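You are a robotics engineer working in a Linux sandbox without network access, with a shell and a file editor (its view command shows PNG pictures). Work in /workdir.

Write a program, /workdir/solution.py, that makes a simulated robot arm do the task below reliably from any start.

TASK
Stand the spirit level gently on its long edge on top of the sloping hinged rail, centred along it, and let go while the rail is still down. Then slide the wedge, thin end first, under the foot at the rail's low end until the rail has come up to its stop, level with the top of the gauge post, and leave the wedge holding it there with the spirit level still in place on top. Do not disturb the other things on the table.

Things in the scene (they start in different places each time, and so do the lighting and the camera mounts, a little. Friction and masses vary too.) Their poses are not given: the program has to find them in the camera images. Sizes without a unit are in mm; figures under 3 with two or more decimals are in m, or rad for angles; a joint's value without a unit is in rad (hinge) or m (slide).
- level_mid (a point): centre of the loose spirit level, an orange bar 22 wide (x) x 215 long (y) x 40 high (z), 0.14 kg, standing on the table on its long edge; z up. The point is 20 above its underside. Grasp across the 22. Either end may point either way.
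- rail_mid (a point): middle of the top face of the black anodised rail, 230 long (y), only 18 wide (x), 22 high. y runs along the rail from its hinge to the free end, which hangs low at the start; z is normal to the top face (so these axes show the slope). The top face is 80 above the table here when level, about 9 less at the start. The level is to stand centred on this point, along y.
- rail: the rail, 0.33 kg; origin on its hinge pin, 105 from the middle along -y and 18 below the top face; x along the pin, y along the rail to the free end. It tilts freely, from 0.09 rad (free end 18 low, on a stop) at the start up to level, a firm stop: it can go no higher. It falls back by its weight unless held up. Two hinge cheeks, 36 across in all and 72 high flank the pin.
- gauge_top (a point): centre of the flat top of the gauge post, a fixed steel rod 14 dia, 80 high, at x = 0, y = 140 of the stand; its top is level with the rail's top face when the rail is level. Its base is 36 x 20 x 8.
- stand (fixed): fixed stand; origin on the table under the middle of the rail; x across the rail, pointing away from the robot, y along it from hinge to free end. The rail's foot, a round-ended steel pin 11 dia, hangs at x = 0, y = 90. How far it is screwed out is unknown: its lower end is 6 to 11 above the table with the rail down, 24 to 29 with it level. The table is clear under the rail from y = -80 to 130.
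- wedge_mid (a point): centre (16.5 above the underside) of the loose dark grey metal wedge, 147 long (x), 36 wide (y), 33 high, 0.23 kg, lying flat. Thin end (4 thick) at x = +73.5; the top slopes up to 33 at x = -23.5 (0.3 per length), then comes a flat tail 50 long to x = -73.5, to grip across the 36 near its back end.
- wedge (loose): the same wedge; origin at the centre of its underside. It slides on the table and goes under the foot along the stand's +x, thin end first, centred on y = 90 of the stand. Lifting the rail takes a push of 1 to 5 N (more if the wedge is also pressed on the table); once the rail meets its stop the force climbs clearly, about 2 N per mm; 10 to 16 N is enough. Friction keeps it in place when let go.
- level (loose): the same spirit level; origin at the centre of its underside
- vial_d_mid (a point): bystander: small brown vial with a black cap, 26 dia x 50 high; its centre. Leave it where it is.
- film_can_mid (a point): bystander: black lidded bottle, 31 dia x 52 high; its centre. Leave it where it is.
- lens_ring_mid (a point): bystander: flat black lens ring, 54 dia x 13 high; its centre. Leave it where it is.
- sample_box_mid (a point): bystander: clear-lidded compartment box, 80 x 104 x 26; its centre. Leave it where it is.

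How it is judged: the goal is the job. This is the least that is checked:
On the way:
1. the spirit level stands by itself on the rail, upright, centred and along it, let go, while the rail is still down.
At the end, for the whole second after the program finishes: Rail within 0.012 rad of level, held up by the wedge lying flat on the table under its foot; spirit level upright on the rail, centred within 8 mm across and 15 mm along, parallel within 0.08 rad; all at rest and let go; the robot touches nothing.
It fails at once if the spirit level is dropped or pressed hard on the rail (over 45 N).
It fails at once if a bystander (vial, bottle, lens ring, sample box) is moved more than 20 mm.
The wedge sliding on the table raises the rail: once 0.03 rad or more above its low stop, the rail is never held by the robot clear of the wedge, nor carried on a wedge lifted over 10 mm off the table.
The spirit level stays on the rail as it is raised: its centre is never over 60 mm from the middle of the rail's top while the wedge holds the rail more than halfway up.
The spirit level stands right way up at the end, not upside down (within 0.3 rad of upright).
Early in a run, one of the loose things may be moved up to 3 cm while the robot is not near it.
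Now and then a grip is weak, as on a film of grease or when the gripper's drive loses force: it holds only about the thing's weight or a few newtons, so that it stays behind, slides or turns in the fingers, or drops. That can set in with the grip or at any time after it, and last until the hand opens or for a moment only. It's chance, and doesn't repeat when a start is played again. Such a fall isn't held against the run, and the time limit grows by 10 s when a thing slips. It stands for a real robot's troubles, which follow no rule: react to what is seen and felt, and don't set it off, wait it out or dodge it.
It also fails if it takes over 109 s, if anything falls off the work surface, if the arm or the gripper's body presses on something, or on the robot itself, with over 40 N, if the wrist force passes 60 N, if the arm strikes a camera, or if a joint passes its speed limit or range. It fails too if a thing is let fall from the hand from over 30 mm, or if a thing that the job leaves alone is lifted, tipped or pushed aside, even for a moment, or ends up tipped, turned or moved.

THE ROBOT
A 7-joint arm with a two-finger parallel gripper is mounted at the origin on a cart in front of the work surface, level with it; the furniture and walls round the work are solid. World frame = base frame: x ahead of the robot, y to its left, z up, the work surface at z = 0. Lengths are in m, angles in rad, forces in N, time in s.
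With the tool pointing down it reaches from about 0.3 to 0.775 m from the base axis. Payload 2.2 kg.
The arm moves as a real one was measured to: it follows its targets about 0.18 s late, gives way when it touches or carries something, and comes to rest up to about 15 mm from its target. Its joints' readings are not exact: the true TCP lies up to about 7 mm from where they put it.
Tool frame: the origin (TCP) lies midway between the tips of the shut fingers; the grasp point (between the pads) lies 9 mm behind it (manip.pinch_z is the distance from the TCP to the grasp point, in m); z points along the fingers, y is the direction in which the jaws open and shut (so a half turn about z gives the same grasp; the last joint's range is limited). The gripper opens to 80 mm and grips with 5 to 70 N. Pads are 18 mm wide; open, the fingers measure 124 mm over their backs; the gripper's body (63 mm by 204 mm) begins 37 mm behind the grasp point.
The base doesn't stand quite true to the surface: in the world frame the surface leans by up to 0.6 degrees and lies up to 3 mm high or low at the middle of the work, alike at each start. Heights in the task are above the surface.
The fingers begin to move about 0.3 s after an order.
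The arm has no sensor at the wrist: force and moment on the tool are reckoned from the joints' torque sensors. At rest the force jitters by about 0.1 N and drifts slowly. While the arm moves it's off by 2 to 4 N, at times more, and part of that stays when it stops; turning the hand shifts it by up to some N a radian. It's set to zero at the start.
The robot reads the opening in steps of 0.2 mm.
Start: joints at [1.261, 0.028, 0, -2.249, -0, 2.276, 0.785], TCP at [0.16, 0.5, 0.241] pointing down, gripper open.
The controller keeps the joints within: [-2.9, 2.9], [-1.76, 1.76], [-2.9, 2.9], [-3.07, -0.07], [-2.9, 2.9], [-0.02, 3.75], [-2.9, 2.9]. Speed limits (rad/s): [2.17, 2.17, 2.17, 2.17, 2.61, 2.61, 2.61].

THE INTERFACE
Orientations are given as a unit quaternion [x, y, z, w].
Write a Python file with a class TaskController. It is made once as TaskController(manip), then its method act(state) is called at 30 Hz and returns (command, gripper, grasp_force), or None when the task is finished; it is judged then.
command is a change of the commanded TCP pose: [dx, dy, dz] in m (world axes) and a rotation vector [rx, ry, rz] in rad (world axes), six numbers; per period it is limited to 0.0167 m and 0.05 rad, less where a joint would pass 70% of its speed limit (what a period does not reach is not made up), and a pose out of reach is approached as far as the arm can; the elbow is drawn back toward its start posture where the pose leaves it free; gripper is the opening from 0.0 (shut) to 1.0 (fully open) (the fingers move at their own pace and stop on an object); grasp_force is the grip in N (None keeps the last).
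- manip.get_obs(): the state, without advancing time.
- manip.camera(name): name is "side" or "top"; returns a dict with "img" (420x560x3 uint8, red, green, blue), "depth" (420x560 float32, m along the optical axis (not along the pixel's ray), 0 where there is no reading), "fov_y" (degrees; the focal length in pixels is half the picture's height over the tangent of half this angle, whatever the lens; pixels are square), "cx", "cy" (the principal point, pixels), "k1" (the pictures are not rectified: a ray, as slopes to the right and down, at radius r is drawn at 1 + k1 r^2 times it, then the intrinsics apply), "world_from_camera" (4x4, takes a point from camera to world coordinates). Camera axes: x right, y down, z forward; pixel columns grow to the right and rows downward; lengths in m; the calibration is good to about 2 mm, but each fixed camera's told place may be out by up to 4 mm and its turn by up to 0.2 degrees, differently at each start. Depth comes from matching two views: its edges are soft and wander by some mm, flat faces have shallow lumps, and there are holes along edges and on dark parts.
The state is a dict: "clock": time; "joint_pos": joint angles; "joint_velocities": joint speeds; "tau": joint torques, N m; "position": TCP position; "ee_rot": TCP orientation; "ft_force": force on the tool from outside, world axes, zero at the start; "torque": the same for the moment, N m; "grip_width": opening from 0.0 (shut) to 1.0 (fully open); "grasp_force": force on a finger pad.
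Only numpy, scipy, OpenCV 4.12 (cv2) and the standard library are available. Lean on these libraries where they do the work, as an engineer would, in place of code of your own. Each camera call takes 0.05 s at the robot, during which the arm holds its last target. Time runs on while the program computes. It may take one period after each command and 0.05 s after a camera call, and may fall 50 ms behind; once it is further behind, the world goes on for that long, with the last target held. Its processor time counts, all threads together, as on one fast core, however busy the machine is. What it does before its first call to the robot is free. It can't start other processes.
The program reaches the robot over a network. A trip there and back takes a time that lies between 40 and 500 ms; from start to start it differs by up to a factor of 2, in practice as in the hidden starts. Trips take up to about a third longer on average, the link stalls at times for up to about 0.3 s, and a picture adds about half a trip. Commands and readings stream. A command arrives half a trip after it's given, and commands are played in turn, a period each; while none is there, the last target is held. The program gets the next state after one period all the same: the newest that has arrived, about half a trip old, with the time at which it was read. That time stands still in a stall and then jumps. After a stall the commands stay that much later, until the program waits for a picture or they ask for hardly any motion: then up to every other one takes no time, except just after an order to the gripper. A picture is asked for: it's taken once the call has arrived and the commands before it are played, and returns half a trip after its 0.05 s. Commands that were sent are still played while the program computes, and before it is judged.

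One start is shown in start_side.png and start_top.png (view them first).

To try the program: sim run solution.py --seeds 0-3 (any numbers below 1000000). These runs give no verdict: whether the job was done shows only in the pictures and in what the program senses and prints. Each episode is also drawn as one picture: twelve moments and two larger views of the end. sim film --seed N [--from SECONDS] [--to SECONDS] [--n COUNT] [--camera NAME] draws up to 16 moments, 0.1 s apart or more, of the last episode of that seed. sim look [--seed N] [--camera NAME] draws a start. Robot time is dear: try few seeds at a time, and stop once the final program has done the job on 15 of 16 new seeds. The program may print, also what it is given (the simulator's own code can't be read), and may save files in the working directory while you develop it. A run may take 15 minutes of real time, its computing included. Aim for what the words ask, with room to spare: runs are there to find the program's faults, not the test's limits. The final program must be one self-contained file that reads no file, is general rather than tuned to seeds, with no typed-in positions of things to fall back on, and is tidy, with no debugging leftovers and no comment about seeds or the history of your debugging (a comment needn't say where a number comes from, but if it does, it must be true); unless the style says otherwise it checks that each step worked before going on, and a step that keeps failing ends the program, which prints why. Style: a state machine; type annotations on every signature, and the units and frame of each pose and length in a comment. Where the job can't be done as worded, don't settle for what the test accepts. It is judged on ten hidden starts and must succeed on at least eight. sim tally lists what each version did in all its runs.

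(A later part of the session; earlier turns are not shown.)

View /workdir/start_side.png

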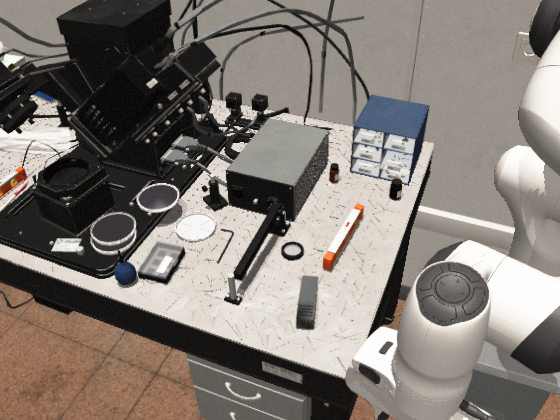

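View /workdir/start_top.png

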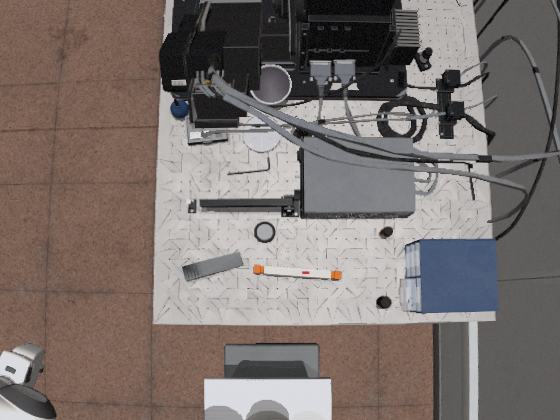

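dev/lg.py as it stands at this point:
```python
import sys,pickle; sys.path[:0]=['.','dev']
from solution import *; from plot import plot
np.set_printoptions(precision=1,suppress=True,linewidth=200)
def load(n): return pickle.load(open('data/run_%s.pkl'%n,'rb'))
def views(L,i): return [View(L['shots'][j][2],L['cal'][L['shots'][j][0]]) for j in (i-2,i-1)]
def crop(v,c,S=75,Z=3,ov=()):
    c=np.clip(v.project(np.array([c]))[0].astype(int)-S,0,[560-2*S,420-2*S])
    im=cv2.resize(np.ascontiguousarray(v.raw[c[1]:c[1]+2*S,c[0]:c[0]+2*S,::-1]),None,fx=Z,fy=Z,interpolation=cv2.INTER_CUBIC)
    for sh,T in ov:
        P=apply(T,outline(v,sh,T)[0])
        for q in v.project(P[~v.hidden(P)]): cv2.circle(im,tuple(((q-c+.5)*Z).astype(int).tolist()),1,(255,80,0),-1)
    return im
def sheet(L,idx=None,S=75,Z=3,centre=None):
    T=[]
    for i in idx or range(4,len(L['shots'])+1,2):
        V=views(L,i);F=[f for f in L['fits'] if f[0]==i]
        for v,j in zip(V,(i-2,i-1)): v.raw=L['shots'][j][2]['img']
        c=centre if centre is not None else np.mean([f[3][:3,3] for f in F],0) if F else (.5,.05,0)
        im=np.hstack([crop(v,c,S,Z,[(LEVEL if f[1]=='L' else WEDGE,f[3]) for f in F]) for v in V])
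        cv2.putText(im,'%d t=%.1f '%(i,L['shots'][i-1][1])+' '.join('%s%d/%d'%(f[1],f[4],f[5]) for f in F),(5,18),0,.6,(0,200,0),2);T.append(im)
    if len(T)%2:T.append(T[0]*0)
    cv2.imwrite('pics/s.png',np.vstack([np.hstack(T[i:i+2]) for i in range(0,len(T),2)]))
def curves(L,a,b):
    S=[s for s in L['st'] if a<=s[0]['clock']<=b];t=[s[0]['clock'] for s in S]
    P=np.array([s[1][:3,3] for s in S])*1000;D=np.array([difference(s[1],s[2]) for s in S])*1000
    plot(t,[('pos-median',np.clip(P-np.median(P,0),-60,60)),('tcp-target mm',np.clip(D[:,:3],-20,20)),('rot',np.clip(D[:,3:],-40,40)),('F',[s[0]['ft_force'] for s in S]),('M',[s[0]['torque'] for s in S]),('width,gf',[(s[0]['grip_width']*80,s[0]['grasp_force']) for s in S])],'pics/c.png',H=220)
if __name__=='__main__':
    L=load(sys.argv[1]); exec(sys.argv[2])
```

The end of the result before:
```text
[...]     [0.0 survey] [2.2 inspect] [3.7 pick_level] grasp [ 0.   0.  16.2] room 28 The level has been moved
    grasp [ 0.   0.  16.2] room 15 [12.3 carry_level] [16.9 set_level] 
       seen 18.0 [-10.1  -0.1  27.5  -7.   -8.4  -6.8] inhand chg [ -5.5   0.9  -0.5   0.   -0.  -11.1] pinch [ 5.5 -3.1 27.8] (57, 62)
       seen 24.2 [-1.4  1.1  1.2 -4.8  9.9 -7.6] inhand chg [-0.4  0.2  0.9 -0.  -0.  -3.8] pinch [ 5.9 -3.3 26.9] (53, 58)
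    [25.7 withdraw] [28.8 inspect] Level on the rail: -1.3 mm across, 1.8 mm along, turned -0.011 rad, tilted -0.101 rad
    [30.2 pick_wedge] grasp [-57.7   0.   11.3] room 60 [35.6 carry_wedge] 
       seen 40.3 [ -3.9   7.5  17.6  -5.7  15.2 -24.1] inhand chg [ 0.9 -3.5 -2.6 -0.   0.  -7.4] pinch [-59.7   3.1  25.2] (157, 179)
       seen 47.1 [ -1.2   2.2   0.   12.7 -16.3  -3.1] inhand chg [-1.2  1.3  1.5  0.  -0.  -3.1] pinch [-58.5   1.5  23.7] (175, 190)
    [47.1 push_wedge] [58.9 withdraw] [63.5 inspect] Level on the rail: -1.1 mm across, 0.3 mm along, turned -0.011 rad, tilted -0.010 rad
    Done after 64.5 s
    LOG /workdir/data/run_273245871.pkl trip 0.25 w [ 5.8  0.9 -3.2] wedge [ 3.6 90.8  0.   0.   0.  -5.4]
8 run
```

```bash
cd /workdir; cat > dev/chk.py <<'E'
import sys; sys.path[:0]=['.','dev']
from lg import *
T=[]
for n in sys.argv[1:]:
    L=load(n);a,b=L['shots'][0][2]['img'],L['shots'][-2][2]['img']
    d=np.abs(a.astype(int)-b).max(2).clip(0,85).astype(np.uint8)*3
    v=views(L,len(L['shots']))[1];v.raw=L['shots'][-1][2]['img']
    T.append(np.hstack([cv2.resize(cv2.cvtColor(d[110:335,140:440],cv2.COLOR_GRAY2BGR),(560,420)),crop(v,apply(L['stand'],(0,.04,.05)),70,3)]))
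cv2.imwrite('pics/s.png',np.vstack([np.hstack(T[i:i+2]) for i in range(0,len(T),2)]))
E
python3 dev/chk.py 211185531 191257853 194524507 192787925 256401007 276339991 260008380 273245871
python3 dev/lg.py 211185531 "
for s in L['st']:
    if 12.2<s[0]['clock']<14: print('%.2f z%.0f w%.1f f%.1f'%(s[0]['clock'],s[1][2,3]*1000,s[0]['grip_width']*80,s[0]['grasp_force']),end=' | ')"; sed -n 1,330p solution.py
```

View /workdir/pics/s.png

```text
12.23 z17 w42.2 f0.0 | 12.26 z17 w39.5 f0.0 | 12.30 z17 w35.4 f0.0 | 12.33 z17 w32.3 f0.0 | 12.37 z17 w28.9 f0.0 | 12.40 z17 w25.5 f0.1 | 12.43 z17 w22.3 f0.1 | 12.46 z17 w20.6 f39.8 | 12.50 z17 w20.6 f39.8 | 12.53 z17 w20.6 f39.8 | 12.57 z17 w20.6 f39.8 | 12.60 z17 w20.6 f39.8 | 12.63 z17 w20.6 f40.0 | 12.65 z17 w20.9 f22.5 | 12.70 z17 w20.9 f8.8 | 12.73 z17 w20.9 f7.9 | 12.76 z17 w20.9 f7.8 | 12.78 z17 w20.9 f7.7 | 12.83 z17 w20.9 f7.7 | 12.87 z17 w20.9 f7.7 | 12.90 z17 w20.9 f7.7 | 12.93 z17 w20.9 f7.7 | 12.97 z17 w20.9 f7.7 | 12.99 z17 w20.9 f7.7 | 13.03 z17 w20.9 f7.7 | 13.07 z17 w20.9 f7.7 | 13.10 z17 w20.9 f7.7 | 13.13 z17 w20.9 f7.7 | 13.17 z17 w20.9 f7.7 | 13.19 z17 w20.9 f7.7 | 13.23 z17 w20.9 f7.7 | 13.25 z17 w20.9 f7.7 | 13.30 z17 w20.9 f7.7 | 13.33 z18 w20.9 f7.7 | 13.37 z19 w20.9 f7.7 | 13.40 z20 w20.9 f7.7 | 13.43 z21 w20.9 f7.7 | 13.47 z24 w20.9 f7.7 | 13.50 z27 w20.9 f7.7 | 13.53 z30 w20.9 f7.7 | 13.57 z33 w20.9 f7.7 | 13.60 z36 w20.6 f7.7 | 13.63 z40 w17.0 f0.0 | 13.66 z43 w11.9 f0.0 | 13.69 z47 w6.1 f0.0 | 13.73 z53 w2.4 f0.0 | 13.77 z57 w1.2 f0.0 | 13.80 z62 w0.7 f0.0 | 13.83 z66 w0.5 f0.0 | 13.87 z71 w0.5 f0.0 | 13.90 z75 w0.5 f0.0 | 13.93 z79 w0.5 f0.0 | 13.97 z83 w0.5 f0.0 | 13.99 z86 w0.5 f0.0 | """Stand a spirit level on a hinged rail, then wedge the rail up to its stop.

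Lengths are in m, angles in rad, forces in N and times in s unless a comment says otherwise.
A pose is a 4x4 matrix.  Poses and points are in the TABLE frame unless a comment names another:
the robot's world frame, tipped and raised a little so that the work surface is z = 0.
The stand, rail-top, level, wedge and tool frames are those of the task description.

Depth is used only to find things roughly; they are measured from their outlines in the colour
pictures.  A held thing is measured again beside its goal, which cancels the errors of the cameras'
mounts and of the arm's joint readings.  Contacts are found by force.
"""
from __future__ import annotations

from collections import Counter, deque
from dataclasses import dataclass
from enum import Enum, auto
from operator import attrgetter
from typing import Any, Callable, Generator, Optional, Sequence

import cv2
import numpy as np
from numpy.linalg import inv, norm
from scipy.optimize import least_squares
from scipy.spatial.transform import Rotation

cv2.setNumThreads(1)

Array = np.ndarray
Motion = Generator[Array, None, Any]  # yields one command per period


class Setback(Exception):
    """A step did not work; the message says why."""


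class Hopeless(Exception):
    """The job cannot be finished; the message says why."""


# ------------------------------------------------------------------------------------- geometry

def pose(xyz: Sequence[float] = (0, 0, 0), rotvec: Sequence[float] = (0, 0, 0)) -> Array:
    """Pose from a position (m) and a rotation vector (rad)."""
    out = np.eye(4)
    out[:3, :3] = cv2.Rodrigues(np.asarray(rotvec, float))[0]
    out[:3, 3] = xyz
    return out


def apply(frame: Array, points: Any) -> Array:
    """Points (m) given in `frame`, expressed in its parent frame."""
    return np.asarray(points, float) @ frame[:3, :3].T + frame[:3, 3]


def difference(goal: Array, start: Array) -> Array:
    """Shift (m) and turn (rad) from `start` to `goal`, along the axes of their parent frame."""
    turn = Rotation.from_matrix(goal[:3, :3] @ start[:3, :3].T).as_rotvec()
    return np.r_[goal[:3, 3] - start[:3, 3], turn]


def displaced(start: Array, step: Array) -> Array:
    """`start` after a shift and turn as given by difference()."""
    out = pose(start[:3, 3] + step[:3], step[3:])
    out[:3, :3] = out[:3, :3] @ start[:3, :3]
    return out


def offset(thing: Array, goal: Array) -> Array:
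    """Shift (m) and turn (rad) of `thing` away from `goal`, along the goal's own axes."""
    return difference(inv(goal) @ thing, np.eye(4))


def raised(start: Array, height: float) -> Array:
    """`start` moved up by `height` (m)."""
    return pose((0, 0, height)) @ start


def at_height(start: Array, height: float) -> Array:
    """`start` moved straight up or down to `height` (m) above the table."""
    return raised(start, height - start[2, 3])


def box(xs: Sequence[float], ys: Sequence[float], zs: Sequence[float]) -> Array:
    """Corners (m) of a box with the given bounds."""
    return np.array([(x, y, z) for x in xs for y in ys for z in zs], float)


HALF_TURN = pose(rotvec=(0, 0, np.pi))   # rad, about a frame's own z
POINT_DOWN = pose(rotvec=(np.pi, 0, 0))  # rad, turns a frame's z axis downward


def nearest_way_round(frame: Array, direction: Sequence[float]) -> Array:
    """`frame`, or its half turn about its own z if that brings its x axis nearer to `direction`."""
    return frame if frame[:3, 0] @ direction > 0 else frame @ HALF_TURN


# ----------------------------------------------------------------------------------- the things

RAIL_SAG = 0.09                        # rad below level, on the low stop
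HINGE = pose((0, -0.105, 0.062))       # hinge pin, m, stand frame
RAIL_HALF_LENGTH = 0.115               # m
FOOT_Y = 0.090                         # m, stand frame
LEVEL_HEIGHT = 0.040                   # m
LEVEL_WIDTH = 0.022                    # m
# Pose (m) of the level lying on its side, in a frame on the table under its centre.
ON_ITS_SIDE = pose((-LEVEL_HEIGHT / 2, 0, LEVEL_WIDTH / 2), (0, np.pi / 2, 0))
WEDGE_HALF_LENGTH = 0.0735             # m
WEDGE_SLOPE = 0.3                      # rise per length
WEDGE_TIP = 0.004                      # m, thickness of the thin end
WEDGE_HEIGHT = 0.033                   # m
# Range of x (m, stand frame) of the wedge's origin when it holds the foot 24 to 29 mm high.
WEDGE_HOME = tuple((h - WEDGE_TIP) / WEDGE_SLOPE - WEDGE_HALF_LENGTH for h in (0.024, 0.029))


def rail_top(sag: float) -> Array:
    """Pose (m, stand frame) of the middle of the rail's top face, `sag` rad below level."""
    return HINGE @ pose(rotvec=(-sag, 0, 0)) @ pose((0, 0.105, 0.018))


@dataclass(frozen=True)
class Shape:
    """A convex solid whose outline shows in a picture."""
    corners: Array                       # m, the thing's own frame
    channel: str                         # picture channel that falls from inside to outside
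    blind: tuple[float, float] = (0, 0)  # m, own frame: range of y in which it has no contrast


# The rail's hinge end is black on black.  Of the level only the end caps are orange all over; they
# are rounded, so the box is a little smaller than the level.
RAIL = Shape(box((-0.009, 0.009), (-RAIL_HALF_LENGTH, RAIL_HALF_LENGTH), (-0.022, 0)), "dark",
             blind=(-np.inf, -0.07))
LEVEL = Shape(box((-0.0102, 0.0102), (-0.1065, 0.1065), (0.002, 0.038)), "orange",
              blind=(-0.091, 0.091))
WEDGE = Shape(np.vstack([box((-WEDGE_HALF_LENGTH,), (-0.018, 0.018), (0, WEDGE_HEIGHT)),
                         box((-0.0235,), (-0.018, 0.018), (WEDGE_HEIGHT,)),
                         box((WEDGE_HALF_LENGTH,), (-0.018, 0.018), (0, WEDGE_TIP))]), "dark")


def stand_relief(x: Array, y: Array) -> Array:
    """Height (m) of the stand from above at x, y (m, stand frame); NaN where it does not matter."""
    height = np.where((np.abs(x) < 0.035) & (y > -0.07) & (y < 0.17), 0, np.nan)
    height[(np.abs(x) < 0.011) & (np.abs(y) < RAIL_HALF_LENGTH)] = 0.071
    height[(np.abs(x) < 0.018) & (np.abs(y + 0.105) < 0.012)] = 0.072
    height[np.hypot(x, y - 0.14) < 0.008] = 0.070
    return height


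def wedge_relief(x: Array, y: Array) -> Array:
    """Height (m) of the wedge from above at x, y (m, wedge frame); NaN where it does not matter."""
    around = np.where((np.abs(x) < 0.088) & (np.abs(y) < 0.032), 0, np.nan)
    top = np.minimum(WEDGE_HEIGHT, WEDGE_TIP + WEDGE_SLOPE * (WEDGE_HALF_LENGTH - x))
    return np.where((np.abs(x) < WEDGE_HALF_LENGTH) & (np.abs(y) < 0.018), top, around)


def level_pattern(x: Array, y: Array) -> Array:
    """1 on the level's orange caps and 0 round it at x, y (m, level frame); NaN elsewhere."""
    pattern = np.where((np.abs(x) < 0.036) & (np.abs(y) < 0.124), 0.0, np.nan)
    pattern[(np.abs(x) < 0.022) & (np.abs(y) < 0.110)] = np.nan
    pattern[(np.abs(x) < 0.011) & (np.abs(np.abs(y) - 0.096) < 0.012)] = 1
    return pattern


# ----------------------------------------------------------------------------------- perception

AREA = np.array([[0.26, -0.42], [0.78, 0.42]])  # m, low and high x, y of the space that is searched
CELL = 0.004                                    # m, cell of the plan-view maps
EDGE_CONTRAST = 18                              # least step of a channel over one pixel
# How far a fit may stray from its guess: x, y, z (m) and turns about them (rad), the thing's frame.
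FLAT = (0.01, 0.01, 0, 0, 0, 0.1)
ACROSS = (0.01, 0, 0, 0, 0, 0.1)
SLID = (0.01, 0.01, 0, 0, 0, 0.01)
UNROLLED = (0.01, 0.01, 0.01, 0.1, 0, 0.1)
HELD = (0.01, 0.01, 0.01, 0, 0, 0.06)


class View:
    """One colour and depth picture, placed in the table frame."""

    def __init__(self, shot: dict[str, Any], table_from_told: Array) -> None:
        self.frame = table_from_told @ shot["world_from_camera"]  # the camera's pose
        self.depth = shot["depth"]                                # m along the optical axis
        self.focal = self.depth.shape[0] / 2 / np.tan(np.radians(shot["fov_y"]) / 2)  # pixels
        self.centre = np.array([shot["cx"], shot["cy"]])          # pixels
        self.k1 = shot["k1"]
        red, green, blue = cv2.split(shot["img"].astype(np.float32))
        self.channels = {"dark": -(red + green + blue) / 3, "orange": red - blue}
        self.is_orange = (red - blue > 60) & (red > 1.4 * green)
        self.nearest = cv2.erode(np.where(self.depth > 0, self.depth, np.inf), np.ones((5, 5)))

    def project(self, points: Array) -> Array:
        """Pixels (column, row) at which points (m) are drawn."""
        local = (points - self.frame[:3, 3]) @ self.frame[:3, :3]
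        slope = local[:, :2] / local[:, 2:]
        return self.centre + self.focal * slope * (1 + self.k1 * (slope ** 2).sum(1, keepdims=True))

    def sample(self, channel: str, pixels: Array) -> Array:
        """A channel's values at a 2-D array of pixels (column, row)."""
        return cv2.remap(self.channels[channel], pixels.astype(np.float32), None, cv2.INTER_LINEAR)

    def cloud(self, mask: Any = True) -> Array:
        """Points (m) seen at the masked pixels, within the searched area."""
        rows, cols = np.nonzero((self.depth > 0) & mask)
        if not len(rows):
            return np.empty((0, 3))
        drawn = (np.c_[cols, rows] - self.centre) / self.focal
        slope = cv2.undistortPoints(drawn[:, None], np.eye(3), np.array([self.k1, 0, 0, 0]))[:, 0]
        points = apply(self.frame, np.c_[slope, np.ones(len(slope))] * self.depth[rows, cols, None])
        inside = ((points[:, :2] > AREA[0]) & (points[:, :2] < AREA[1])).all(1)
        return points[inside & (points[:, 2] > -0.025) & (points[:, 2] < 0.2)]

    def hidden(self, points: Array) -> Array:
        """Which points (m) lie outside the picture or behind something."""
        pixels = np.round(self.project(points)).astype(int)
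        clipped = np.clip(pixels, 0, np.array(self.depth.shape[::-1]) - 1)
        depth = (points - self.frame[:3, 3]) @ self.frame[:3, 2]
        covered = self.nearest[clipped[:, 1], clipped[:, 0]] < depth - 0.06
        return covered | (pixels != clipped).any(1)


@dataclass(frozen=True)
class Fit:
    """A thing's measured pose, and how many points of its outline bear it out."""
    pose: Array
    matched: int
    visible: int

    @property
    def good(self) -> bool:
        return self.matched >= max(15, 0.55 * self.visible)


def outline(view: View, shape: Shape, where: Array) -> tuple[Array, Array]:
    """Outline points (m, own frame) of a shape at `where`, and their outward picture normals."""
    pixels = view.project(apply(where, shape.corners))
    hull = cv2.convexHull(pixels.astype(np.float32), returnPoints=False)[:, 0]
    points, normals = [np.empty((0, 3))], [np.empty((0, 2))]
    for a, b in zip(hull, np.roll(hull, -1)):
        side = pixels[b] - pixels[a]
        length = norm(side)
        if length >= 3:
            share = np.linspace(1.2 / length, 1 - 1.2 / length, int(length))[:, None]
            points.append(shape.corners[a] * (1 - share) + shape.corners[b] * share)
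            normals.append(np.tile([side[1] / length, -side[0] / length], (len(share), 1)))
    points, normals = np.vstack(points), np.vstack(normals)
    keep = (points[:, 1] <= shape.blind[0]) | (points[:, 1] >= shape.blind[1])
    return points[keep], normals[keep]


def find_edges(view: View, channel: str, pixels: Array, normals: Array,
               reach: float) -> tuple[Array, Array]:
    """Distance (pixels) along each normal to the innermost clear edge, and whether there is one."""
    steps = np.arange(-reach - 1.5, reach + 1.51, 0.25)
    profile = view.sample(channel, pixels[:, None] + steps[None, :, None] * normals[:, None])
    fall, steps = profile[:, :-4] - profile[:, 4:], steps[2:-2]
    core = fall[:, 4:-4]
    least = np.maximum(0.4 * core.max(1, keepdims=True), EDGE_CONTRAST)
    crest = (core >= fall[:, 3:-5]) & (core >= fall[:, 5:-3]) & (core > least)
    window = crest.argmax(1)[:, None] + np.arange(9)
    weight = np.take_along_axis(fall, window, 1)
    weight = np.maximum(weight - 0.3 * weight[:, 4:5], 1e-6)
    return np.average(steps[window], 1, weight), crest.any(1)


def fit(views: Sequence[View], shape: Shape, guess: Array, freedom: Sequence[float],
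        reaches: Sequence[float] = (6, 4, 2)) -> Fit:
    """Refine a pose until the shape's outline lies on edges found within `reaches` pixels."""
    scale = np.diag(freedom)[:, np.nonzero(freedom)[0]]
    middle = pose(shape.corners.mean(0))
    before, after = guess @ middle, inv(middle)

    def placed(x: Array) -> Array:
        step = scale @ x
        return before @ pose(step[:3], step[3:]) @ after

    def misfit(x: Array, edges: list[tuple[View, Array, Array, Array]]) -> Array:
        where = placed(x)
        return np.concatenate([(view.project(apply(where, points)) * normals).sum(1) - found
                               for view, points, normals, found in edges] + [0.5 * x])

    x = np.zeros(scale.shape[1])
    matched = visible = 0
    for reach in reaches:
        edges, visible = [], 0
        for view in views:
            points, normals = outline(view, shape, placed(x))
            shown = ~view.hidden(apply(placed(x), points))
            points, normals = points[shown], normals[shown]
            if len(points):
                pixels = view.project(apply(placed(x), points))
                distance, ok = find_edges(view, shape.channel, pixels, normals, reach)
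                found = (pixels * normals).sum(1) + distance
                edges.append((view, points[ok], normals[ok], found[ok]))
                visible += len(points)
        result = least_squares(misfit, x, args=(edges,), loss="soft_l1" if reach > 2 else "cauchy",
                               f_scale=0.5, max_nfev=15, xtol=1e-3)
        x, matched = result.x, int((np.abs(result.fun[:-len(x)]) < 1).sum())
    return Fit(placed(x), matched, visible)


def search(views: Sequence[View], shape: Shape, guess: Array, spread: Sequence[float]) -> Array:
    """The guess, shifted by up to `spread` (m, own axes) to where its outline is sharpest."""
    shifts = box(*(np.arange(-(reach // 0.003), reach // 0.003 + 1) * 0.003 for reach in spread))
    score = np.zeros(len(shifts))
    for view in views:
        points, normals = outline(view, shape, guess)
        moved = apply(guess, (shifts[:, None] + points).reshape(-1, 3))
        pixels = view.project(moved).reshape(len(shifts), -1, 2)
        inside, outside = (view.sample(shape.channel, pixels + side * normals) for side in (-1, 1))
        shown = ~view.hidden(moved).reshape(inside.shape)
        score += (np.clip(inside - outside, 0, 70) * shown).sum(1)
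    return guess @ pose(shifts[score.argmax()])


def plan_view(points: Array, values: Any) -> Array:
    """Map over the searched area of the largest value among the points (m) in each cell."""
    grid = np.full(np.ceil((AREA[1] - AREA[0]) / CELL).astype(int), -1, np.float32)
    cells = ((points[:, :2] - AREA[0]) / CELL).astype(int)
    np.maximum.at(grid, tuple(cells.T), np.asarray(values, np.float32))
    return grid


def height_map(view: View, ceiling: float) -> Array:
    """Plan view of heights (m), clipped to `ceiling`, with small holes filled."""
    points = view.cloud()
    grid = plan_view(points, points[:, 2])
    return np.clip(np.where(grid < -0.5, cv2.dilate(grid, np.ones((3, 3))), grid), 0, ceiling)


def match(grid: Array, template: Callable[[Array, Array], Array], radius: float,
          yaws: Array) -> Array:
```

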